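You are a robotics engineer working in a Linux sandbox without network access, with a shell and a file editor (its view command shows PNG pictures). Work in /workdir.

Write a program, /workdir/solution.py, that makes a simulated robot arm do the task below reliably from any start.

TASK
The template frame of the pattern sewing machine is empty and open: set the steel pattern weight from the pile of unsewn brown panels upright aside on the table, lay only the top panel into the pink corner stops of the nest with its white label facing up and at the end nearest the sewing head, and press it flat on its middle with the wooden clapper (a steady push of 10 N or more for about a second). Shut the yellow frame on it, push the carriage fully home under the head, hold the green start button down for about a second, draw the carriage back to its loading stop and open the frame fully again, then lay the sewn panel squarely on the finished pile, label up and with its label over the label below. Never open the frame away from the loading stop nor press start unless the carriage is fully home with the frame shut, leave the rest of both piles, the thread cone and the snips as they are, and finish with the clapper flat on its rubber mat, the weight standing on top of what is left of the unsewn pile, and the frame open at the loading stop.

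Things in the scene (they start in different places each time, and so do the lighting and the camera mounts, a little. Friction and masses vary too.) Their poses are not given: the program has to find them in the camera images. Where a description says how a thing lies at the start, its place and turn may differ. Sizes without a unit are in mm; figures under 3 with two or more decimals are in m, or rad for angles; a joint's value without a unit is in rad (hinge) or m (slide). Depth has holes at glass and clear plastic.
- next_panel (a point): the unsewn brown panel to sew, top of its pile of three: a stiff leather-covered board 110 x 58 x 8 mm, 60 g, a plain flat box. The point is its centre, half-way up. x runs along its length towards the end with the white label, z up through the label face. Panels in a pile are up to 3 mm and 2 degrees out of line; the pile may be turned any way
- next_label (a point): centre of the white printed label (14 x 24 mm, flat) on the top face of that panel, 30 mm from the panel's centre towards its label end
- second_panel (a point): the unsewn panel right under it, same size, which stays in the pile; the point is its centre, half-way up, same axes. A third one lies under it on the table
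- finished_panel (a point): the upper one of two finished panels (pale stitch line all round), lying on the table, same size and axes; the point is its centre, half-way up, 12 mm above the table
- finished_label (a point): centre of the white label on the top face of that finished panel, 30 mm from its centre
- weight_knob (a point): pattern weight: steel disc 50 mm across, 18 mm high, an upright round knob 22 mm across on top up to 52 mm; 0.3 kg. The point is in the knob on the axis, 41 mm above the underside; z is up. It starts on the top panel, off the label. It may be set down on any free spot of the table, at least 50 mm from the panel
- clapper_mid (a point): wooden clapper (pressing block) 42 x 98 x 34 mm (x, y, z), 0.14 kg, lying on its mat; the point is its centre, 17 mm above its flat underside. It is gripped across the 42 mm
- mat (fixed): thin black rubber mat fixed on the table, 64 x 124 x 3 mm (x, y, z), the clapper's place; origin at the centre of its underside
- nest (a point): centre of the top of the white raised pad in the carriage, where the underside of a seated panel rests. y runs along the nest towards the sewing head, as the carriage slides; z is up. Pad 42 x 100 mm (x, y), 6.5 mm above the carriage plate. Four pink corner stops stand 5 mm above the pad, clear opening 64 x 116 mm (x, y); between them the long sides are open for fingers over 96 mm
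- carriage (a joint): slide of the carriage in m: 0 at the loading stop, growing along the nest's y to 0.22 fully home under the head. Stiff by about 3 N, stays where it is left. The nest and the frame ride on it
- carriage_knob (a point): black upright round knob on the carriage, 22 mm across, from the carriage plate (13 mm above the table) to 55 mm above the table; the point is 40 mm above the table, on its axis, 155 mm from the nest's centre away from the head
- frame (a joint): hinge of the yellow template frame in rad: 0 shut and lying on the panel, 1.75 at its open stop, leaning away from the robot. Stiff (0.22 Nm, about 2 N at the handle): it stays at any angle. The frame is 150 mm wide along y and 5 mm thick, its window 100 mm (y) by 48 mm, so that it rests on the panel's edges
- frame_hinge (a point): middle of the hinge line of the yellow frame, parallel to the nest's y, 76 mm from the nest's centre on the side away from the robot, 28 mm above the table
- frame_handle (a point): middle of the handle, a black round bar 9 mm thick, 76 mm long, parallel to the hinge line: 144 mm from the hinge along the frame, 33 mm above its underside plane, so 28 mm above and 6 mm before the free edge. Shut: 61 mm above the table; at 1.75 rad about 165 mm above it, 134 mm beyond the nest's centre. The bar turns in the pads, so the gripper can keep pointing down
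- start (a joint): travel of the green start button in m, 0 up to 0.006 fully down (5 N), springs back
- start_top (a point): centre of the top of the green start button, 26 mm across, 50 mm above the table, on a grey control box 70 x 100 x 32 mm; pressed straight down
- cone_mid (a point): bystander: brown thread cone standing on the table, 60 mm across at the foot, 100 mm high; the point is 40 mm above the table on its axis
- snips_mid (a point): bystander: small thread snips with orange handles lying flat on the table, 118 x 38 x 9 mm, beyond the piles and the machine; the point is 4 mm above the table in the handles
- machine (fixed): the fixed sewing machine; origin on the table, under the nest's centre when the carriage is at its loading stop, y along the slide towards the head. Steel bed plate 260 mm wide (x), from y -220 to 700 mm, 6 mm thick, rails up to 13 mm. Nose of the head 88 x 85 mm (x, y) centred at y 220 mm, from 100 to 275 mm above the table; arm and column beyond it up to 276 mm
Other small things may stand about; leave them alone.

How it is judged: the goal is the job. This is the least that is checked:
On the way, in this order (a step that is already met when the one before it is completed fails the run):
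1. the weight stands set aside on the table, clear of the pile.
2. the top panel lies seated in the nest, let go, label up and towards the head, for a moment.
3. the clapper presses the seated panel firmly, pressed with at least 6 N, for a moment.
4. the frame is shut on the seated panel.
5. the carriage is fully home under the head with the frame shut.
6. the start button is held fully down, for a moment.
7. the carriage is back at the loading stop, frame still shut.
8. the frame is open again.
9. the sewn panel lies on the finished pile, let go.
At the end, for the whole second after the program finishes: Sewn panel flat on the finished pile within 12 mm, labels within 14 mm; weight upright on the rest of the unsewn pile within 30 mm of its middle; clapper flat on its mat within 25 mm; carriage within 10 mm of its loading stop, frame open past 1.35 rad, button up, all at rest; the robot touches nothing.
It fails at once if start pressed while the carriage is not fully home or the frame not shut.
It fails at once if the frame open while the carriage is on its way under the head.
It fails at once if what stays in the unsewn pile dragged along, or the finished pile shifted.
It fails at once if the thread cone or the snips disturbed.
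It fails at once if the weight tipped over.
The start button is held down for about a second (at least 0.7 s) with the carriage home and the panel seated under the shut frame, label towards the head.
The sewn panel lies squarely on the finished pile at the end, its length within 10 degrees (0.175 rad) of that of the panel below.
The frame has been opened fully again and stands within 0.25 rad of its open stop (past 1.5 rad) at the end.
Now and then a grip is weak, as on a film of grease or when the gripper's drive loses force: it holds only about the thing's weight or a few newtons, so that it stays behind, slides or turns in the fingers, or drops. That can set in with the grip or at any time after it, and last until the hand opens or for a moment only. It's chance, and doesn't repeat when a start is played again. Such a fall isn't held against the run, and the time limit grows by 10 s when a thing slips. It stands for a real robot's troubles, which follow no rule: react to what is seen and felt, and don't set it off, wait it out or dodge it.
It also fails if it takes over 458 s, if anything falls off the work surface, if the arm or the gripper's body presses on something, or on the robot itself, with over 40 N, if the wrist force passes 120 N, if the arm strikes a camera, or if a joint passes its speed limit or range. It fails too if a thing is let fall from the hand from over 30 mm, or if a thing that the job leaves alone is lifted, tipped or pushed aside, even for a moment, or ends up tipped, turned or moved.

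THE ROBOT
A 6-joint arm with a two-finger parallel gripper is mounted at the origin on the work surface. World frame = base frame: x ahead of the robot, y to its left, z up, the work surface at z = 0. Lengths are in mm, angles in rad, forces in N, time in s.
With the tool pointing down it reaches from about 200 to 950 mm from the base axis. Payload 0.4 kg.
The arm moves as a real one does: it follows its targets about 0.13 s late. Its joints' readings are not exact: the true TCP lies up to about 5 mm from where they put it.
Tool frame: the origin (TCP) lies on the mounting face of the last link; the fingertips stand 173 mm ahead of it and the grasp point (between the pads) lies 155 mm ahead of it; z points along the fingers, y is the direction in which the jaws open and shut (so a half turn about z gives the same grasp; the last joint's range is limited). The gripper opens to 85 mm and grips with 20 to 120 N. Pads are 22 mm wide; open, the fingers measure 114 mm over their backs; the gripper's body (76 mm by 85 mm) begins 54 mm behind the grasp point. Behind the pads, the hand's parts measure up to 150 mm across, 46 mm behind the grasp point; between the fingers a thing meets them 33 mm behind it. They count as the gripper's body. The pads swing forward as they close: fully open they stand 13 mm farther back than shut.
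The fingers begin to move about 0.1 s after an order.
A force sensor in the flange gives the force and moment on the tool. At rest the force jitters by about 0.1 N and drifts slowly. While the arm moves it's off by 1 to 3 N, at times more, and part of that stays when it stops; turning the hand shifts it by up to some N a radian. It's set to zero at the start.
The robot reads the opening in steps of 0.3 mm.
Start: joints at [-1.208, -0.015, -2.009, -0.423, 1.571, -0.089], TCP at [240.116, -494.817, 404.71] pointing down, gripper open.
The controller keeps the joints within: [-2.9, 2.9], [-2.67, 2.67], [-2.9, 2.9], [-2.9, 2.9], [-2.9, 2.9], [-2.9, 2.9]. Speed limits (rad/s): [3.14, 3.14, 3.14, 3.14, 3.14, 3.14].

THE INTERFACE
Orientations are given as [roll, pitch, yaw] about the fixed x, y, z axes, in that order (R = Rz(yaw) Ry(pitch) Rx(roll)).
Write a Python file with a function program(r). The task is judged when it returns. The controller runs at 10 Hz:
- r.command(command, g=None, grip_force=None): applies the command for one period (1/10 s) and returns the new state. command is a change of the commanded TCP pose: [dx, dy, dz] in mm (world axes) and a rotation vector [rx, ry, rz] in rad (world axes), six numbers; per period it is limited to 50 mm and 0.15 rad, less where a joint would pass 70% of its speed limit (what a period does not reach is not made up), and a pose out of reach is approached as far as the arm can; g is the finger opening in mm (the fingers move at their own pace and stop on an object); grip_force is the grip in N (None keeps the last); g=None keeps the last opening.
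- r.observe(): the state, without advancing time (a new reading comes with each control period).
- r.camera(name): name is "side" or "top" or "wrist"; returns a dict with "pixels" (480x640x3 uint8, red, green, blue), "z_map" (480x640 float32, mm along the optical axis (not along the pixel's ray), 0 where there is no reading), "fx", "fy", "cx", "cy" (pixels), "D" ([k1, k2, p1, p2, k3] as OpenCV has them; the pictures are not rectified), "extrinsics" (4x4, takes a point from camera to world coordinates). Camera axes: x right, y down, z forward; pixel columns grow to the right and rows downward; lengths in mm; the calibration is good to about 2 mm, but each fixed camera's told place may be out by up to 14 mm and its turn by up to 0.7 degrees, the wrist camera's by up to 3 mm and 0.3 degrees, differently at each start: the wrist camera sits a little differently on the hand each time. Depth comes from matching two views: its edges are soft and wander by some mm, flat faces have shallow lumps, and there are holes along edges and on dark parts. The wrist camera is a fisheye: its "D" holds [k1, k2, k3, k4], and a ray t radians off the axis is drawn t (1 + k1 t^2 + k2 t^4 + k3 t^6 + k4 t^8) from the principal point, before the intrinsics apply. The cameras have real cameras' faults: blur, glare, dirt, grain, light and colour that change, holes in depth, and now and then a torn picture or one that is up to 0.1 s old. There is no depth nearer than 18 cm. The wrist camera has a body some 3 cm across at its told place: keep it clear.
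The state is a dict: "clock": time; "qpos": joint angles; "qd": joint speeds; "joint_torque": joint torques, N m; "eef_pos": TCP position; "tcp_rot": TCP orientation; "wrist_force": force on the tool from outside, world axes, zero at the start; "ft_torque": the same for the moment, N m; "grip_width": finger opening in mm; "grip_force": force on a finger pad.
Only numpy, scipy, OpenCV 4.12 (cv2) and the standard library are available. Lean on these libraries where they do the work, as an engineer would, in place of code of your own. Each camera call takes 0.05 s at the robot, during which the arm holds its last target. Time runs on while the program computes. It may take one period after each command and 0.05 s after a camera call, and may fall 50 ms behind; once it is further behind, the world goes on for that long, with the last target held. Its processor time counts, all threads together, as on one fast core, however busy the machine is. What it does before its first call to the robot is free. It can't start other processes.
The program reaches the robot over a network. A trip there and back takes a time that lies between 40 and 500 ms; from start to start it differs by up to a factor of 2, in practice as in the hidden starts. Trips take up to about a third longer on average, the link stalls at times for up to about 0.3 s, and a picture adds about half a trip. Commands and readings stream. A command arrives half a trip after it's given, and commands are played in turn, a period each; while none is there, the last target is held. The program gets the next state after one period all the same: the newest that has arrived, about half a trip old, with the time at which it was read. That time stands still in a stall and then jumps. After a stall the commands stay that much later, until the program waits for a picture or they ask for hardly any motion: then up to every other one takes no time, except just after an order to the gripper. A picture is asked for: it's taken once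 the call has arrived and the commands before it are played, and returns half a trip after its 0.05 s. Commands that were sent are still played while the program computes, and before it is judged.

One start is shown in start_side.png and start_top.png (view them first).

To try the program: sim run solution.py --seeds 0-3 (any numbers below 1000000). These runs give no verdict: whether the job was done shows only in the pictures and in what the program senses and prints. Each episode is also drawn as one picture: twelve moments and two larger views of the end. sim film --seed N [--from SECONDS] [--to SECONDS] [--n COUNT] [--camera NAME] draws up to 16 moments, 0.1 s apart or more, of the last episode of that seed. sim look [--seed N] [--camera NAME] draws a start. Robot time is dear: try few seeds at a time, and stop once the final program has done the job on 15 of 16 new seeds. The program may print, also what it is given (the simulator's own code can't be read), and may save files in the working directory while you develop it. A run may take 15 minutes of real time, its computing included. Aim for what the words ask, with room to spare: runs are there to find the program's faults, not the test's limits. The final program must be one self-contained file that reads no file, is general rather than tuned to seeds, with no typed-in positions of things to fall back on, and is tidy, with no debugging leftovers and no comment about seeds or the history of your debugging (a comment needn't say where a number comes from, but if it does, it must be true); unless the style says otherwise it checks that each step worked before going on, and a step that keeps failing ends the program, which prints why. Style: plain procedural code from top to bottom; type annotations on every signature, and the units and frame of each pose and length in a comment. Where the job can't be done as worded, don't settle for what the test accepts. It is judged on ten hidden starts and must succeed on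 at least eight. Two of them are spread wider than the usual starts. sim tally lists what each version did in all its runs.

```bash
cd /workdir; ls -la; sim --help; nproc; python3 -V
```

View /workdir/start_side.png

View /workdir/start_top.png

```text
total 812
drwxr-xr-x  3 agent agent   4096 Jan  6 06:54 .
drwxr-xr-x 23 root  root    4096 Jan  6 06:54 ..
drwxr-xr-x  2 agent agent   4096 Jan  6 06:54 pics
-rw-r--r--  1 agent agent 462484 Jan  1  1970 start_side.png
-rw-r--r--  1 agent agent 355910 Jan  1  1970 start_top.png
usage: sim [-h] {run,look,film,tally} ...

positional arguments:
  {run,look,film,tally}

options:
  -h, --help            show this help message and exit
4
Python 3.13.15
```

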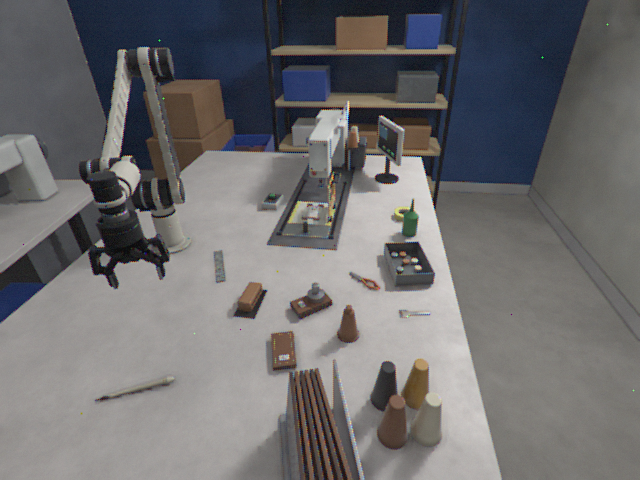

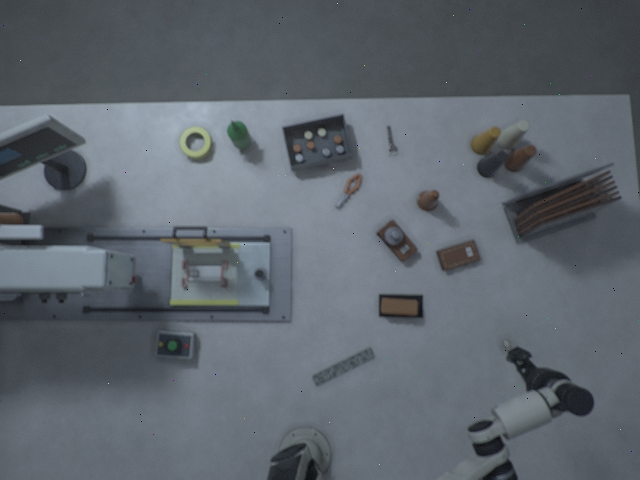

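```bash
cd /workdir; for c in run look film tally; do sim $c --help; done; ls pics; sim look --seed 1; sim look --seed 2 --camera top; ls pics; python3 -c "import cv2,scipy,numpy;print(cv2.__version__,scipy.__version__,numpy.__version__)"; pip list 2>/dev/null
```

```text
usage: sim run [-h] [--seeds SEEDS] [--film] program

positional arguments:
  program

options:
  -h, --help     show this help message and exit
  --seeds SEEDS
  --film
usage: sim look [-h] [--seed SEED] [--camera CAMERA]

options:
  -h, --help       show this help message and exit
  --seed SEED
  --camera CAMERA
usage: sim film [-h] [--seed SEED] [--from START] [--to STOP] [--n N]
                [--camera CAMERA]

options:
  -h, --help       show this help message and exit
  --seed SEED
  --from START
  --to STOP
  --n N
  --camera CAMERA
usage: sim tally [-h] [program]

positional arguments:
  program

options:
  -h, --help  show this help message and exit
picture: /workdir/pics/look_1.png
picture: /workdir/pics/look_2.png
look_1.png
look_2.png
4.12.0 1.16.1 2.3.5
```

View /workdir/pics/look_1.png

View /workdir/pics/look_2.png

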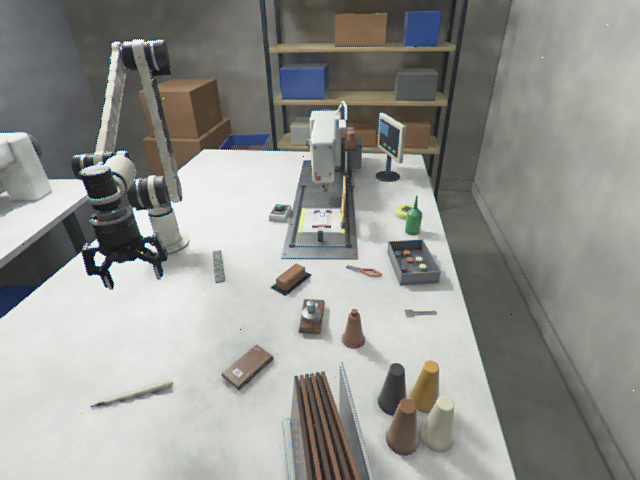

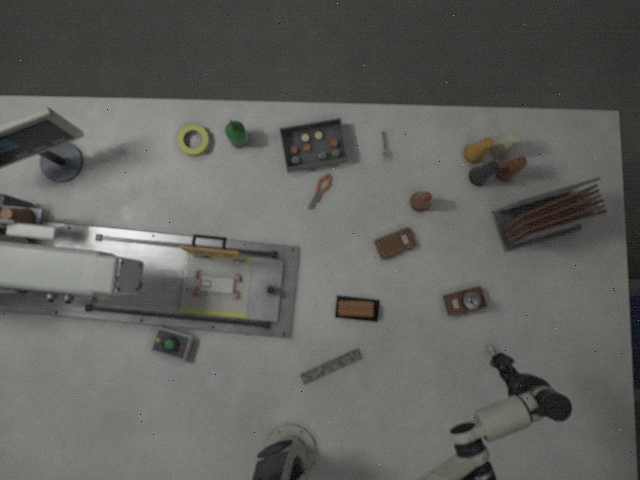

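```bash
mkdir -p /workdir/dev/data; cd /workdir; cat > dev/p0.py <<'E'
import pickle,time,numpy as np
def program(r):
    s=r.observe(); print(s)
    d={n:r.camera(n) for n in('top','side','wrist')}
    for n in d: print(n,{k:v for k,v in d[n].items() if k not in('pixels','z_map')})
    print(r.observe()['clock'])
    pickle.dump((s,d),open('/workdir/dev/data/p0_%d.pkl'%(time.time()*10%1e6),'wb'))
E
sim run dev/p0.py --seeds 0; ls dev/data
```

```text
seed 0: ran (3.14 s)
  peaks (forces smoothed over 0.04 s; joint_speed as a share of its limit): {'wrist_N': 0.01, 'joint_speed': 0.0}
  printed:
    {'clock': 0.0, 'qpos': array([-1.20817173, -0.01506301, -2.01215709, -0.41893391,  1.5701216 ,
           -0.0892763 ]), 'qd': array([ 9.57741999e-05, -7.29752922e-04, -8.46791613e-04,  1.05499925e-04,
           -9.51850296e-04,  3.11002985e-04]), 'joint_torque': array([ 5.45865011e-03, -1.68828644e+01,  1.36186508e+01, -2.82843403e+00,
           -5.14630827e-04,  2.66153996e-03]), 'eef_pos': array([ 239.78544662, -493.97990057,  402.13439662]), 'tcp_rot': array([ 3.14157717,  0.00739467, -1.118893  ]), 'wrist_force': array([0., 0., 0.]), 'ft_torque': array([-3.09937747e-05, -4.36092312e-04,  2.63796775e-04]), 'grip_force': 0.0, 'grip_width': 85.526}
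    top {'fx': 462.02, 'fy': 462.15999999999997, 'cx': 323.15333333333336, 'cy': 241.62666666666667, 'D': array([ 5.900e-03, -4.444e-02, -1.500e-04, -7.000e-05,  3.001e-02]), 'extrinsics': array([[-1.30297909e-02, -9.94952299e-01,  9.94994833e-02,
             4.56856989e+02],
           [-9.99914363e-01,  1.28435856e-02, -2.51177201e-03,
            -7.77903981e+01],
           [ 1.22116320e-03, -9.95236903e-02, -9.95034444e-01,
             1.31060568e+03],
           [ 0.00000000e+00,  0.00000000e+00,  0.00000000e+00,
             1.00000000e+00]])}
    side {'fx': 366.73, 'fy': 366.79, 'cx': 320.78, 'cy': 231.74, 'D': array([-3.283e-02,  3.659e-02, -2.300e-04,  3.000e-05, -1.260e-02]), 'extrinsics': array([[ 9.88839145e-01,  7.91091230e-02, -1.26249327e-01,
             7.14088178e+02],
           [ 1.48942771e-01, -5.04235606e-01,  8.50624773e-01,
            -1.04659610e+03],
           [ 3.63277374e-03, -8.59934998e-01, -5.10390637e-01,
             7.03814511e+02],
           [ 0.00000000e+00,  0.00000000e+00,  0.00000000e+00,
             1.00000000e+00]])}
    wrist {'fx': 152.5, 'fy': 152.2, 'cx': 320.5, 'cy': 237.15, 'D': array([ 0.1013, -0.0175,  0.    ,  0.    ]), 'extrinsics': array([[-8.99679445e-01, -4.11935511e-01, -1.44520004e-01,
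             2.96307643e+02],
           [-4.36549387e-01,  8.49884130e-01,  2.95163681e-01,
            -5.57398398e+02],
           [ 1.23685620e-03,  3.28642816e-01, -9.44453477e-01,
             3.70955952e+02],
           [ 0.00000000e+00,  0.00000000e+00,  0.00000000e+00,
             1.00000000e+00]])}
    1.6583
1 run
p0_185457.pkl
```

```bash
cd /workdir; cat > dev/v0.py <<'E'
import pickle,glob,cv2,numpy as np
s,d=pickle.load(open(glob.glob('dev/data/p0_*')[0],'rb'))
rows=[]
for n in('top','wrist'):
    z=d[n]['z_map']; zz=cv2.applyColorMap(np.clip((z-(1100 if n=='top' else 100))/(300 if n=='top' else 500)*255,0,255).astype('u1'),cv2.COLORMAP_JET); zz[z==0]=0
    rows.append(np.hstack([d[n]['pixels'][...,::-1],zz]))
cv2.imwrite('dev/a.png',np.vstack(rows))
E
python3 dev/v0.py
```

View /workdir/dev/a.png

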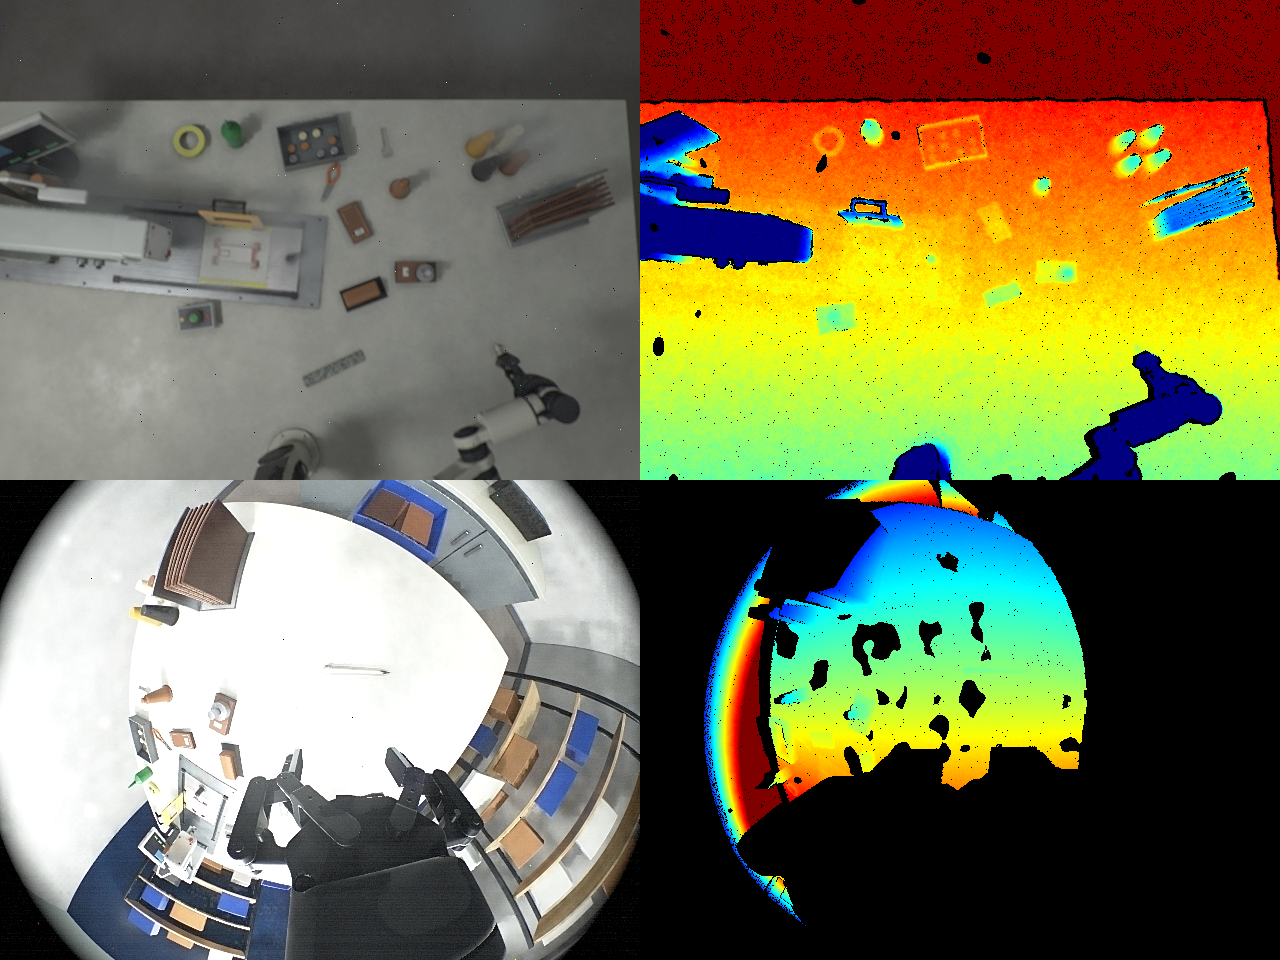

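```bash
cd /workdir; cat > dev/v1.py <<'E'
import pickle,glob,cv2,numpy as np
s,d=pickle.load(open(glob.glob('dev/data/p0_*')[0],'rb'))
c=d['top'];K=np.array([[c['fx'],0,c['cx']],[0,c['fy'],c['cy']],[0,0,1]])
for n,(u,v) in dict(nest=(236,253),knob=(291,258),btn=(196,317),clap=(362,294),pile=(415,272),w=(426,272),fin=(355,221),t=(400,350),handle=(228,201)).items():
    x=cv2.undistortPoints(np.array([[[u,v]]],float),K,c['D'])[0,0];z=np.median(c['z_map'][v-1:v+2,u-1:u+2])
    print(n,(c['extrinsics']@[x[0]*z,x[1]*z,z,1]).round(1))
E
python3 dev/v1.py
```

```text
nest [556.8 162.7  23.1   1. ]
knob [538.6   6.9  57.6   1. ]
btn [383.5 262.8  56.4   1. ]
clap [ 438.7 -185.3   39.9    1. ]
pile [ 497.  -333.3   34.1    1. ]
w [ 495.3 -353.6   78.7    1. ]
fin [ 642.8 -171.4   22.3    1. ]
t [ 282.3 -290.6    3.7    1. ]
handle [677.5 157.5 162.7   1. ]
```

```bash
cd /workdir; cat > dev/p1.py <<'E'
import pickle,time,numpy as np
from scipy.spatial.transform import Rotation as Ro
LOG=[];PIC={}
def program(r):
    def cmd(d,g=None,tag=''):
        s=r.command(list(d),g); LOG.append((np.array(d),g,tag,s)); return s
    def wait(n,g=None,tag=''):
        for _ in range(n): s=cmd(np.zeros(6),g,tag)
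        return s
    def go(p,yaw,v=250,tag='go'):
        for it in range(2):
            s=r.observe()
            dp=np.array(p)-s['eef_pos'];dr=(Ro.from_euler('xyz',[np.pi,0,yaw])*Ro.from_euler('xyz',s['tcp_rot']).inv()).as_rotvec()
            n=int(max(2,np.linalg.norm(dp)/v*15,np.linalg.norm(dr)/0.8*15))
            u=np.diff((1-np.cos(np.linspace(0,np.pi,n+1)))/2)
            for k in u: cmd(np.r_[dp,dr]*k,tag=tag)
            s=wait(9,tag='settle')
            print(p,yaw,(s['eef_pos']-p).round(2),s['tcp_rot'].round(4),s['qpos'].round(2),s['wrist_force'].round(1))
    def pic(n,cams=('wrist',)):
        for c in cams: PIC[n+'_'+c]=(r.camera(c),r.observe())
    pic('start',('top','side'))
    go([440,-300,360],0);pic('a0')
    go([495,-335,290],0);pic('pile0',('wrist','side','top'))
    go([495,-335,290],-1.57);pic('pile1')
    go([495,-335,290],1.4);pic('pile2')
    go([640,-171,240],1.57);pic('fin0')
    go([640,-171,240],0);pic('fin1')
    go([640,-171,240],-1.57);pic('fin2')
    go([440,-185,260],-1.57);pic('clap')
    go([538,7,300],-1.7);pic('knob')
    go([550,160,330],-1.7);pic('nest0',('wrist','side','top'))
    go([555,162,250],-1.7);pic('nest1',('wrist','side','top'))
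    go([385,262,290],-1.7);pic('btn',('wrist','side','top'))
    go([330,-300,300],-1.57)
    for g in (0,30,58,85):
        wait(10,g)
        go([330,-300,185],-1.57); pic('g%d'%g)
        f0=r.observe()['wrist_force'][2]
        for i in range(120):
            s=cmd([0,0,-0.4,0,0,0],tag='touch%d'%g)
            if s['wrist_force'][2]-f0>6:break
        wait(10,tag='hold%d'%g)
        for i in range(5):cmd([0,0,3,0,0,0],tag='up')
    pickle.dump((LOG,PIC),open('/workdir/dev/data/p1.pkl','wb'))
E
sim run dev/p1.py --seeds 0
```

```text
seed 0: ran (110.92 s)
  peaks (forces smoothed over 0.04 s; joint_speed as a share of its limit): {'wrist_N': 49.37, 'joint_speed': 0.32}
  printed:
    [440, -300, 360] 0 [ 0.19 -0.97  2.52] [ 3.1411e+00 -6.8000e-03 -1.0000e-04] [-0.69 -0.   -2.11 -0.54  1.57 -0.69] [-7.5 -3.  -0.5]
    [440, -300, 360] 0 [ 0.44 -0.16  1.04] [ 3.1404e+00 -2.5000e-03  2.0000e-04] [-0.69 -0.   -2.11 -0.54  1.57 -0.69] [-7.6 -3.  -0.2]
    [495, -335, 290] 0 [-0.36 -0.08 -0.03] [ 3.1414e+00  6.0000e-04 -4.0000e-04] [-0.68  0.26 -2.01 -0.7   1.57 -0.68] [-7.3 -2.7 -0.5]
    [495, -335, 290] 0 [0.37 0.13 0.01] [-3.1413e+00 -6.0000e-04  5.0000e-04] [-0.68  0.26 -2.01 -0.7   1.57 -0.68] [-7.1 -2.4 -0. ]
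    [495, -335, 290] -1.57 [0.37 0.13 0.04] [-3.1412e+00 -3.0000e-04 -1.5699e+00] [-0.68  0.26 -2.01 -0.7   1.57  0.89] [ 2.4 -1.  -0.2]
    [495, -335, 290] -1.57 [-0.08 -0.42  0.21] [-3.1414e+00 -2.0000e-04 -1.5702e+00] [-0.68  0.26 -2.01 -0.7   1.57  0.89] [ 2.5 -1.2  0.1]
    [495, -335, 290] 1.4 [-0.27  0.02 -0.01] [-3.1411e+00 -1.0000e-04  1.3999e+00] [-0.68  0.26 -2.01 -0.7   1.57 -2.08] [ -6.9 -11.7   0. ]
    [495, -335, 290] 1.4 [0.13 0.09 0.03] [3.1414e+00 1.0000e-04 1.4003e+00] [-0.68  0.26 -2.01 -0.7   1.57 -2.08] [ -6.5 -12.1  -0.1]
    [640, -171, 240] 1.57 [-0.06 -0.18  0.1 ] [ 3.1413e+00 -3.0000e-04  1.5691e+00] [-0.34  0.48 -1.86 -0.76  1.57 -1.9 ] [ -6.5 -12.9   0.5]
    [640, -171, 240] 1.57 [ 0.04  0.13 -0.09] [-3.1414e+00  2.0000e-04  1.5708e+00] [-0.33  0.48 -1.86 -0.76  1.57 -1.91] [ -6.1 -13.2   0.1]
    [640, -171, 240] 0 [ 0.13  0.19 -0.  ] [-3.1414e+00 -2.0000e-04  3.0000e-04] [-0.33  0.48 -1.86 -0.76  1.57 -0.34] [-7.2 -2.8  0.1]
    [640, -171, 240] 0 [ 0.04 -0.21  0.02] [-3.1414e+00 -3.0000e-04 -3.0000e-04] [-0.34  0.48 -1.86 -0.76  1.57 -0.34] [-7.1 -3.1 -0.2]
    [640, -171, 240] -1.57 [-0.21 -0.23 -0.3 ] [ 3.1412e+00 -1.0000e-04 -1.5704e+00] [-0.34  0.48 -1.86 -0.76  1.57  1.23] [ 2.8 -1.2  0.2]
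    [640, -171, 240] -1.57 [-0.1   0.39  0.04] [ 3.1411 -0.     -1.5695] [-0.33  0.48 -1.86 -0.76  1.57  1.23] [ 2.5 -1.6  0.3]
    [440, -185, 260] -1.57 [ 0.08 -0.34  0.23] [-3.1415e+00 -7.0000e-04 -1.5694e+00] [-0.5   0.07 -2.35 -0.85  1.57  1.07] [ 2.6 -0.8  0.5]
    [440, -185, 260] -1.57 [-0.01  0.27 -0.02] [-3.1413e+00  6.0000e-04 -1.5706e+00] [-0.5   0.07 -2.35 -0.85  1.57  1.07] [ 3.1 -1.1  0. ]
    [538, 7, 300] -1.7 [-0.18  0.5  -0.15] [ 3.1413e+00  7.0000e-04 -1.7000e+00] [-0.08  0.11 -2.16 -0.71  1.57  1.62] [ 3.1 -1.6 -0.1]
    [538, 7, 300] -1.7 [ 0.17 -0.58  0.09] [-3.1415e+00 -7.0000e-04 -1.7002e+00] [-0.08  0.11 -2.16 -0.71  1.57  1.62] [ 3.3 -1.9 -0.1]
    [550, 160, 330] -1.7 [-0.07  0.06 -0.05] [ 3.1414e+00  1.0000e-04 -1.6999e+00] [ 0.2   0.14 -2.05 -0.61  1.57  1.9 ] [ 3.5 -1.9 -0.1]
    [550, 160, 330] -1.7 [0.04 0.09 0.07] [-3.1414e+00 -1.0000e-04 -1.6999e+00] [ 0.2   0.14 -2.04 -0.61  1.57  1.9 ] [ 3.3 -2.3  0.2]
    [555, 162, 250] -1.7 [ 0.42 -0.25  0.54] [-3.1404e+00  2.0000e-04 -1.6998e+00] [ 0.2   0.3  -2.09 -0.82  1.57  1.9 ] [ 3.8 -2.1  0.2]
    [555, 162, 250] -1.7 [-0.38  0.14 -0.58] [ 3.1405e+00 -3.0000e-04 -1.7004e+00] [ 0.2   0.3  -2.09 -0.82  1.57  1.9 ] [ 3.7 -2.1  0.2]
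    [385, 262, 290] -1.7 [-0.04  0.11 -0.03] [ 3.1414e+00  2.0000e-04 -1.7004e+00] [ 0.49 -0.04 -2.35 -0.75  1.57  2.19] [ 4.5 -1.8  0. ]
    [385, 262, 290] -1.7 [ 0.06 -0.1   0.08] [-3.1414e+00 -2.0000e-04 -1.6996e+00] [ 0.49 -0.04 -2.35 -0.75  1.57  2.19] [ 3.3 -1.6 -0.1]
    [330, -300, 300] -1.57 [0.07 0.14 0.03] [ 3.1415e+00  1.0000e-04 -1.5695e+00] [-0.85 -0.11 -2.39 -0.71  1.57  0.72] [ 3.  -0.8  0.1]
    [330, -300, 300] -1.57 [-0.06 -0.1   0.02] [-3.1414e+00  1.0000e-04 -1.5704e+00] [-0.85 -0.11 -2.39 -0.71  1.57  0.72] [ 2.8 -1.1 -0.2]
    [330, -300, 185] -1.57 [ 0.27 -0.53  0.67] [-3.1400e+00 -1.0000e-03 -1.5705e+00] [-0.85  0.23 -2.46 -1.12  1.57  0.72] [ 3.  -1.3  0.3]
    [330, -300, 185] -1.57 [-0.34  0.48 -0.71] [ 3.1400e+00  1.0000e-03 -1.5697e+00] [-0.85  0.23 -2.47 -1.12  1.57  0.72] [ 3.1 -1.5 -0.2]
    [330, -300, 185] -1.57 [-0.09 -0.21  0.12] [ 3.1414e+00 -5.0000e-04 -1.5703e+00] [-0.85  0.23 -2.46 -1.12  1.57  0.72] [ 3.  -0.8 -0.4]
    [330, -300, 185] -1.57 [-0.07 -0.17  0.09] [-3.1413  0.     -1.5703] [-0.85  0.23 -2.46 -1.12  1.57  0.72] [ 2.8 -1.4  0.2]
    [330, -300, 185] -1.57 [ 0.01 -0.15  0.15] [-3.1413e+00 -1.0000e-04 -1.5703e+00] [-0.85  0.23 -2.46 -1.12  1.57  0.72] [ 2.8 -1.3 -0.4]
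    [330, -300, 185] -1.57 [ 0.01 -0.12  0.11] [-3.1413 -0.     -1.5703] [-0.85  0.23 -2.46 -1.12  1.57  0.72] [ 2.6 -1.1 -0.5]
    [330, -300, 185] -1.57 [ 0.07 -0.13  0.15] [-3.1412e+00 -2.0000e-04 -1.5702e+00] [-0.85  0.23 -2.46 -1.12  1.57  0.72] [ 3.2 -0.9  0.1]
    [330, -300, 185] -1.57 [-0.01 -0.23  0.17] [-3.1412e+00 -2.0000e-04 -1.5704e+00] [-0.85  0.23 -2.46 -1.12  1.57  0.72] [ 2.7 -0.6 -0.4]
seed 0 drawn, picture: /workdir/pics/film_2_0.png
1 run
```

```bash
cd /workdir; cat > dev/v2.py <<'E'
import pickle,cv2,numpy as np
np.set_printoptions(suppress=True,precision=2,linewidth=200)
L,P=pickle.load(open('dev/data/p1.pkl','rb'))
for g in (0,30,58,85):
    print('g',g)
    idx=[i for i,l in enumerate(L) if l[2] in('touch%d'%g,'hold%d'%g)]
    for i in idx[-20:]+[idx[-1]+k for k in range(1,6)]:
        s=L[i][3];print(L[i][2],round(s['clock'],2),s['eef_pos'],s['wrist_force'],s['grip_width'])
c=np.cumsum([l[0][:3] for l in L],0)+L[0][3]['eef_pos']
for i in range(0,75): print(L[i][3]['clock'],c[i],L[i][3]['eef_pos'],L[i][3]['wrist_force'])
ims=[P[k+'_wrist'][0]['pixels'][...,::-1] for k in('pile0','pile1','fin0','clap','nest0','nest1')]
cv2.imwrite('dev/a.png',np.vstack([np.hstack(ims[:3]),np.hstack(ims[3:])]))
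ims=[P[k][0]['pixels'][...,::-1] for k in('nest1_side','nest1_top','btn_wrist','g0_wrist','g58_wrist','knob_wrist')]
cv2.imwrite('dev/b.png',np.vstack([np.hstack(ims[:3]),np.hstack(ims[3:])]))
E
python3 dev/v2.py
```

View /workdir/dev/a.png

View /workdir/dev/b.png

```text
g 0
touch0 73.64 [ 329.7  -299.45  173.89] [ 2.71 -1.21  0.31] 0.0
touch0 73.8 [ 329.72 -299.42  173.24] [ 2.42 -0.81  0.45] 0.0
touch0 73.88 [ 329.71 -299.45  172.92] [ 2.85 -1.03  0.29] 0.0
touch0 73.97 [ 329.69 -299.46  172.57] [ 2.67 -1.09  0.61] 0.0
touch0 74.07 [ 329.71 -299.47  172.2 ] [ 2.61 -1.06  0.55] 0.0
touch0 74.18 [ 329.71 -299.43  171.72] [ 2.7  -1.14  0.23] 0.0
touch0 74.26 [ 329.72 -299.46  171.44] [ 2.75 -1.72  0.1 ] 0.0
touch0 74.38 [ 329.71 -299.44  170.95] [ 1.87 -0.99  2.25] 0.0
touch0 74.38 [ 329.71 -299.44  170.95] [ 1.87 -0.99  2.25] 0.0
touch0 74.57 [ 329.85 -298.99  170.85] [-3.74  4.6  13.29] 0.0
hold0 74.68 [ 329.79 -298.85  170.82] [-6.36  7.16 19.61] 0.0
hold0 74.78 [ 329.78 -298.66  170.76] [-8.92  9.66 24.74] 0.0
hold0 74.88 [ 329.74 -298.49  170.71] [-11.36  11.78  29.43] 0.0
hold0 74.98 [ 329.72 -298.35  170.72] [-14.37  14.56  34.63] 0.0
hold0 75.09 [ 329.67 -298.17  170.65] [-16.86  16.92  40.11] 0.0
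hold0 75.17 [ 329.66 -298.09  170.67] [-16.71  16.81  40.91] 0.0
hold0 75.3 [ 329.65 -298.07  170.64] [-17.25  16.89  40.95] 0.0
hold0 75.38 [ 329.69 -298.08  170.68] [-17.02  16.93  40.72] 0.0
hold0 75.47 [ 329.65 -298.07  170.66] [-17.21  17.34  40.53] 0.0
hold0 75.59 [ 329.66 -298.07  170.66] [-17.12  17.27  40.93] 0.0
up 75.68 [ 329.65 -298.08  170.68] [-16.63  16.97  41.02] 0.0
up 75.72 [ 329.65 -298.09  170.69] [-17.34  17.4   40.83] 0.0
up 75.83 [ 329.63 -298.06  170.65] [-17.04  17.14  41.03] 0.0
up 75.99 [ 329.65 -298.07  170.66] [-16.89  16.77  41.  ] 0.0
up 76.09 [ 329.64 -298.07  170.66] [-17.22  17.29  40.83] 0.0
g 30
touch30 83.36 [ 329.99 -299.95  173.63] [ 3.09 -1.64  0.26] 30.097999999999995
touch30 83.44 [ 330.01 -299.97  173.29] [ 2.67 -0.77  0.42] 30.097999999999995
touch30 83.57 [ 330.01 -299.98  172.81] [ 3.17 -1.15  0.79] 30.097999999999995
touch30 83.69 [ 330.02 -299.97  172.3 ] [ 2.96 -0.92  0.55] 30.097999999999995
touch30 83.78 [ 330.03 -299.96  171.94] [ 2.98 -0.78  0.4 ] 30.097999999999995
touch30 83.86 [ 330.   -299.97  171.65] [ 2.69 -0.63  0.26] 30.097999999999995
touch30 83.94 [ 330.01 -299.98  171.32] [ 3.06 -0.69  0.52] 30.097999999999995
touch30 84.0 [ 330.   -299.97  171.06] [ 2.79 -0.89  0.4 ] 30.097999999999995
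touch30 84.14 [ 330.04 -299.93  170.58] [ 2.4 -0.   2.1] 30.097999999999995
touch30 84.26 [ 330.67 -299.21  170.49] [0.44 2.37 7.4 ] 30.097999999999995
hold30 84.33 [ 330.64 -299.17  170.46] [-1.01  4.4  11.91] 30.097999999999995
hold30 84.43 [ 330.51 -299.06  170.36] [-4.    7.   18.35] 30.097999999999995
hold30 84.55 [ 330.44 -298.94  170.3 ] [-6.4  10.99 24.49] 30.097999999999995
hold30 84.67 [ 330.36 -298.82  170.29] [-9.   13.5  30.69] 30.097999999999995
hold30 84.77 [ 330.31 -298.68  170.26] [-11.33  15.58  35.22] 30.097999999999995
hold30 84.88 [ 330.31 -298.61  170.25] [-11.29  15.74  36.42] 30.097999999999995
hold30 84.97 [ 330.34 -298.58  170.26] [-11.53  15.53  35.98] 30.097999999999995
hold30 85.09 [ 330.31 -298.59  170.25] [-11.47  15.61  36.16] 30.097999999999995
hold30 85.15 [ 330.32 -298.59  170.27] [-11.33  15.79  35.9 ] 30.097999999999995
hold30 85.29 [ 330.31 -298.6   170.29] [-11.34  16.06  35.91] 30.097999999999995
up 85.35 [ 330.29 -298.59  170.25] [-11.73  16.1   36.15] 30.097999999999995
up 85.43 [ 330.31 -298.59  170.26] [-11.09  15.69  35.93] 30.097999999999995
up 85.58 [ 330.3  -298.58  170.24] [-11.43  15.84  36.17] 30.097999999999995
up 85.62 [ 330.32 -298.59  170.26] [-11.46  15.57  35.88] 30.097999999999995
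up 85.78 [ 330.29 -298.62  170.24] [-11.35  15.82  36.07] 30.097999999999995
g 58
touch58 94.08 [ 329.96 -299.9   169.63] [ 2.37 -0.97  0.69] 58.10999999999999
touch58 94.18 [ 329.95 -299.88  169.23] [ 3.2  -1.62  0.59] 58.10999999999999
touch58 94.28 [ 329.96 -299.9   168.85] [ 2.88 -1.37  0.85] 58.10999999999999
touch58 94.33 [ 329.96 -299.9   168.61] [ 3.31 -1.02  0.69] 58.10999999999999
touch58 94.46 [ 329.96 -299.89  168.14] [ 2.98 -1.66  0.52] 58.10999999999999
touch58 94.53 [ 329.96 -299.88  167.86] [ 2.58 -0.96  0.69] 58.10999999999999
touch58 94.62 [ 329.94 -299.9   167.43] [ 3.04 -1.3   0.26] 58.10999999999999
touch58 94.82 [ 329.97 -299.87  166.71] [ 3.05 -1.15  0.46] 58.10999999999999
touch58 94.88 [ 329.98 -299.9   166.56] [ 2.82 -0.19  2.11] 58.10999999999999
touch58 95.01 [ 330.16 -299.61  166.4 ] [-1.55  4.12 11.49] 58.10999999999999
hold58 95.1 [ 330.25 -299.44  166.35] [-4.1   6.2  15.53] 58.10999999999999
hold58 95.19 [ 330.28 -299.26  166.33] [-5.91  8.15 20.06] 58.10999999999999
hold58 95.31 [ 330.34 -299.05  166.25] [-8.4  10.04 25.92] 58.10999999999999
hold58 95.41 [ 330.32 -298.87  166.21] [-10.23  12.75  31.1 ] 58.10999999999999
hold58 95.52 [ 330.25 -298.8   166.16] [-12.12  15.91  37.17] 58.10999999999999
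hold58 95.58 [ 330.2  -298.74  166.15] [-13.37  17.55  40.15] 58.10999999999999
hold58 95.67 [ 330.16 -298.67  166.12] [-14.14  18.39  42.48] 58.10999999999999
hold58 95.72 [ 330.15 -298.67  166.15] [-13.64  18.53  42.25] 58.10999999999999
hold58 95.9 [ 330.17 -298.64  166.14] [-13.82  18.5   42.15] 58.10999999999999
hold58 96.02 [ 330.14 -298.65  166.16] [-14.15  18.32  42.15] 58.10999999999999
up 96.09 [ 330.15 -298.64  166.14] [-13.8   18.59  42.02] 58.10999999999999
up 96.21 [ 330.16 -298.64  166.15] [-13.54  18.44  42.17] 58.10999999999999
up 96.28 [ 330.16 -298.68  166.17] [-13.83  18.3   42.27] 58.10999999999999
up 96.38 [ 330.15 -298.65  166.16] [-13.86  18.42  41.96] 58.10999999999999
up 96.52 [ 330.14 -298.64  166.15] [-14.21  18.69  41.69] 58.10999999999999
g 85
touch85 106.83 [ 329.81 -299.89  161.47] [ 2.91 -0.62  0.36] 84.92999999999999
touch85 106.92 [ 329.82 -299.89  161.12] [ 2.94 -1.36  0.38] 84.92999999999999
touch85 107.0 [ 329.81 -299.87  160.76] [ 2.53 -1.41  0.54] 84.92999999999999
touch85 107.09 [ 329.77 -299.86  160.37] [ 2.77 -1.55  0.36] 84.92999999999999
touch85 107.22 [ 329.79 -299.83  159.88] [ 3.23 -1.19  0.47] 84.92999999999999
touch85 107.33 [ 329.77 -299.81  159.41] [ 3.05 -1.03 -0.08] 84.92999999999999
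touch85 107.42 [ 329.74 -299.81  158.98] [ 2.94 -1.28  0.55] 84.92999999999999
touch85 107.48 [ 329.75 -299.77  158.76] [ 2.93 -1.02  0.11] 84.92999999999999
touch85 107.62 [ 329.76 -299.81  158.3 ] [ 3.   -1.48  1.91] 84.92999999999999
touch85 107.69 [ 329.76 -299.8   158.24] [1.61 0.94 6.03] 84.92999999999999
hold85 107.83 [ 329.91 -299.54  158.14] [-2.92  4.9  14.33] 84.92999999999999
hold85 107.89 [ 329.97 -299.42  158.1 ] [-4.54  6.93 17.53] 84.92999999999999
hold85 107.94 [ 330.02 -299.36  158.04] [-5.98  7.96 19.98] 84.92999999999999
hold85 108.12 [ 330.21 -299.07  157.94] [-9.91 12.57 30.31] 84.92999999999999
hold85 108.19 [ 330.2  -299.05  157.88] [-11.98  15.44  34.83] 84.92999999999999
hold85 108.32 [ 330.13 -299.    157.84] [-12.76  17.26  37.19] 84.92999999999999
hold85 108.41 [ 330.13 -298.99  157.9 ] [-13.11  16.75  37.14] 84.92999999999999
hold85 108.53 [ 330.13 -298.98  157.88] [-12.4   17.31  37.15] 84.92999999999999
hold85 108.6 [ 330.14 -298.98  157.9 ] [-12.78  17.01  37.  ] 84.92999999999999
hold85 108.68 [ 330.11 -298.99  157.9 ] [-12.47  16.83  37.34] 84.92999999999999
up 108.8 [ 330.1  -298.94  157.85] [-12.75  17.2   37.14] 84.92999999999999
up 108.88 [ 330.13 -298.97  157.9 ] [-12.77  17.15  37.4 ] 84.92999999999999
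up 109.03 [ 330.11 -298.97  157.85] [-12.86  16.98  37.36] 84.92999999999999
up 109.11 [ 330.13 -298.99  157.9 ] [-12.26  16.86  37.02] 84.92999999999999
up 109.23 [ 330.11 -298.97  158.01] [-10.2   13.34  28.76] 84.92999999999999
1.1333 [ 241.02 -492.76  401.88] [ 239.79 -493.95  402.14] [0.16 0.1  0.04]
1.225 [ 244.69 -489.2   401.11] [ 239.8  -493.95  402.13] [ 0.16 -0.21  0.32]
1.2833 [ 250.7  -483.38  399.84] [ 239.81 -493.95  402.12] [ 0.24 -0.19  0.  ]
1.3833 [ 258.9  -475.43  398.11] [ 239.77 -493.96  402.16] [-0.12 -0.16  0.06]
1.4667 [ 269.11 -465.55  395.97] [ 239.79 -493.96  402.14] [0.02 0.09 0.14]
1.6333 [ 281.05 -453.97  393.46] [ 240.82 -493.17  403.41] [-0.11 -0.29  0.72]
1.7167 [ 294.44 -441.    390.64] [ 244.32 -490.34  403.85] [-0.31  0.77 -0.15]
1.825 [ 308.96 -426.94  387.58] [ 251.21 -483.91  402.52] [-0.78 -0.03  0.3 ]
1.9 [ 324.23 -412.14  384.37] [ 257.48 -477.98  401.15] [-0.59 -0.39 -0.04]
1.9917 [ 339.89 -396.97  381.08] [ 266.57 -469.29  399.21] [-1.31  0.45  0.05]
2.0833 [ 355.55 -381.8   377.78] [ 277.05 -459.21  397.05] [-2.37 -0.44  0.01]
2.2167 [ 370.82 -367.    374.57] [ 294.51 -442.41  393.36] [-4.15 -1.2   0.24]
2.275 [ 385.33 -352.94  371.52] [ 302.76 -434.43  391.68] [-1.99  0.79  0.59]
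2.4333 [ 398.73 -339.97  368.7 ] [ 326.58 -411.41  386.65] [-3.31 -0.02 -1.38]
2.475 [ 410.67 -328.4   366.19] [ 333.08 -405.09  385.3 ] [-4.95  0.07 -0.48]
2.575 [ 420.87 -318.51  364.04] [ 348.56 -389.82  382.42] [-5.37 -1.    0.28]
2.675 [ 429.08 -310.56  362.31] [ 363.89 -374.5   380.45] [-4.69 -0.4  -0.64]
2.8083 [ 435.09 -304.74  361.05] [ 384.31 -354.33  376.71] [-5.39 -1.38 -0.68]
2.9333 [ 438.76 -301.19  360.28] [ 397.71 -341.04  373.72] [-5.92 -1.   -0.03]
3.0333 [ 439.99 -299.99  360.02] [ 405.23 -334.24  371.04] [-7.73 -5.01  1.19]
3.075 [ 439.99 -299.99  360.02] [ 409.56 -329.97  369.61] [-6.56 -0.8   0.65]
3.2083 [ 439.99 -299.99  360.02] [ 423.09 -315.84  365.2 ] [-7.41 -2.99 -0.3 ]
3.325 [ 439.99 -299.99  360.02] [ 431.48 -307.71  362.71] [-5.67 -3.02 -0.59]
3.4083 [ 439.99 -299.99  360.02] [ 435.82 -304.02  362.32] [-8.19 -2.97  0.01]
3.5083 [ 439.99 -299.99  360.02] [ 438.87 -301.56  362.18] [-7.06 -2.26 -0.77]
3.625 [ 439.99 -299.99  360.02] [ 440.01 -300.81  362.28] [-7.63 -2.85 -0.68]
3.675 [ 439.99 -299.99  360.02] [ 440.13 -300.83  362.33] [-7.65 -2.58 -0.62]
3.825 [ 439.99 -299.99  360.02] [ 440.19 -300.96  362.47] [-7.83 -3.   -0.49]
3.8833 [ 439.99 -299.99  360.02] [ 440.19 -300.97  362.52] [-7.49 -3.05 -0.46]
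3.9833 [ 439.89 -299.51  358.76] [ 440.19 -300.99  362.53] [-7.51 -2.93 -0.36]
4.1 [ 439.8  -299.02  357.5 ] [ 440.21 -301.    362.58] [-7.76 -3.01 -0.41]
4.2083 [ 439.8  -299.02  357.5 ] [ 440.22 -300.97  362.6 ] [-7.66 -2.91 -0.46]
4.3083 [ 439.8  -299.02  357.5 ] [ 440.26 -300.95  362.64] [-7.42 -2.8  -0.91]
4.35 [ 439.8  -299.02  357.5 ] [ 440.28 -300.92  362.59] [-7.6  -3.03 -0.39]
4.45 [ 439.8  -299.02  357.5 ] [ 440.31 -300.84  362.61] [-7.65 -2.57 -0.58]
4.575 [ 439.8  -299.02  357.5 ] [ 440.55 -300.66  362.26] [-7.6  -2.74 -0.56]
4.675 [ 439.8  -299.02  357.5 ] [ 440.73 -300.51  362.03] [-7.73 -2.73 -0.65]
4.8083 [ 439.8  -299.02  357.5 ] [ 440.8  -300.43  361.96] [-7.86 -3.04 -0.29]
4.85 [ 439.8  -299.02  357.5 ] [ 440.76 -300.43  361.88] [-7.53 -3.29 -0.34]
5.0167 [ 439.8  -299.02  357.5 ] [ 440.44 -300.16  361.04] [-7.62 -3.02 -0.25]
5.775 [ 445.04 -302.37  350.8 ] [ 440.13 -299.88  360.09] [-7.31 -3.01  0.43]
5.8917 [ 458.75 -311.14  333.28] [ 440.13 -299.88  360.08] [-7.76 -3.   -0.01]
5.9833 [ 475.7  -321.99  311.62] [ 440.15 -299.87  360.04] [-7.72 -3.01 -0.  ]
6.0583 [ 489.42 -330.76  294.1 ] [ 440.11 -299.91  360.07] [-7.35 -2.98  0.05]
6.175 [ 494.66 -334.11  287.41] [ 440.59 -300.13  358.66] [-8.04 -2.8   1.8 ]
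6.2667 [ 494.66 -334.11  287.41] [ 444.17 -302.39  351.79] [-9.38 -2.85  0.73]
6.375 [ 494.66 -334.11  287.41] [ 456.18 -310.06  336.73] [-7.16 -2.52  0.08]
6.45 [ 494.66 -334.11  287.41] [ 467.28 -317.26  322.24] [-7.55 -2.14 -0.32]
6.525 [ 494.66 -334.11  287.41] [ 478.09 -324.21  307.57] [-7.91 -4.66 -0.7 ]
6.6917 [ 494.66 -334.11  287.41] [ 490.89 -333.6   288.77] [-5.86 -2.48 -0.43]
6.7917 [ 494.66 -334.11  287.41] [ 492.63 -335.62  288.35] [-7.93 -3.4  -0.33]
6.8667 [ 494.66 -334.11  287.41] [ 493.56 -335.65  289.19] [-7.52 -2.33  0.08]
6.9917 [ 494.66 -334.11  287.41] [ 494.38 -335.26  289.87] [-7.21 -2.44  0.01]
7.0833 [ 494.66 -334.11  287.41] [ 494.64 -335.08  289.97] [-7.26 -2.65 -0.49]
7.175 [ 494.84 -334.07  287.42] [ 494.84 -334.94  290.06] [-7.88 -2.21 -0.41]
7.275 [ 495.02 -334.03  287.44] [ 494.95 -334.87  289.97] [-7.42 -2.44 -0.59]
7.375 [ 495.02 -334.03  287.44] [ 495.03 -334.85  290.01] [-6.94 -2.52 -0.4 ]
7.4833 [ 495.02 -334.03  287.44] [ 495.05 -334.86  290.05] [-7.31 -2.43 -0.39]
7.5417 [ 495.02 -334.03  287.44] [ 495.04 -334.86  289.94] [-7.3  -1.91 -0.13]
7.6833 [ 495.02 -334.03  287.44] [ 495.15 -334.87  289.97] [-7.67 -2.64 -0.2 ]
7.7833 [ 495.02 -334.03  287.44] [ 495.27 -334.87  290.03] [-7.16 -2.31 -0.89]
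7.875 [ 495.02 -334.03  287.44] [ 495.37 -334.83  290.04] [-7.26 -2.2  -0.73]
7.975 [ 495.02 -334.03  287.44] [ 495.36 -334.85  289.98] [-7.49 -2.59 -0.48]
8.0833 [ 495.02 -334.03  287.44] [ 495.37 -334.86  290.01] [-7.02 -2.51 -0.44]
8.1917 [ 495.02 -334.03  287.44] [ 495.37 -334.87  290.01] [-7.14 -2.39 -0.  ]
10.175 [ 495.02 -334.03  287.44] [ 495.39 -334.87  290.02] [-7.13 -2.68 -0.2 ]
10.2667 [ 495.01 -334.03  287.44] [ 495.35 -334.87  289.98] [-7.3  -2.24 -0.46]
10.35 [ 495.01 -334.03  287.44] [ 495.36 -334.87  290.01] [-7.27 -2.66 -0.34]
10.45 [ 495.   -334.04  287.44] [ 495.37 -334.88  289.97] [-7.34 -2.48 -0.41]
10.55 [ 494.99 -334.04  287.44] [ 495.36 -334.87  290.03] [-7.08 -2.39 -0.2 ]
10.6667 [ 494.98 -334.04  287.44] [ 495.4  -334.86  290.03] [-6.86 -2.72  0.21]
10.775 [ 494.97 -334.05  287.44] [ 495.38 -334.86  290.03] [-7.7  -2.72  0.1 ]
10.85 [ 494.95 -334.05  287.44] [ 495.37 -334.87  290.01] [-7.63 -2.64 -0.34]
10.9167 [ 494.94 -334.06  287.44] [ 495.36 -334.86  290.03] [-6.82 -2.57 -0.31]
11.0167 [ 494.92 -334.06  287.44] [ 495.38 -334.84  290.01] [-6.82 -2.62 -0.3 ]
```

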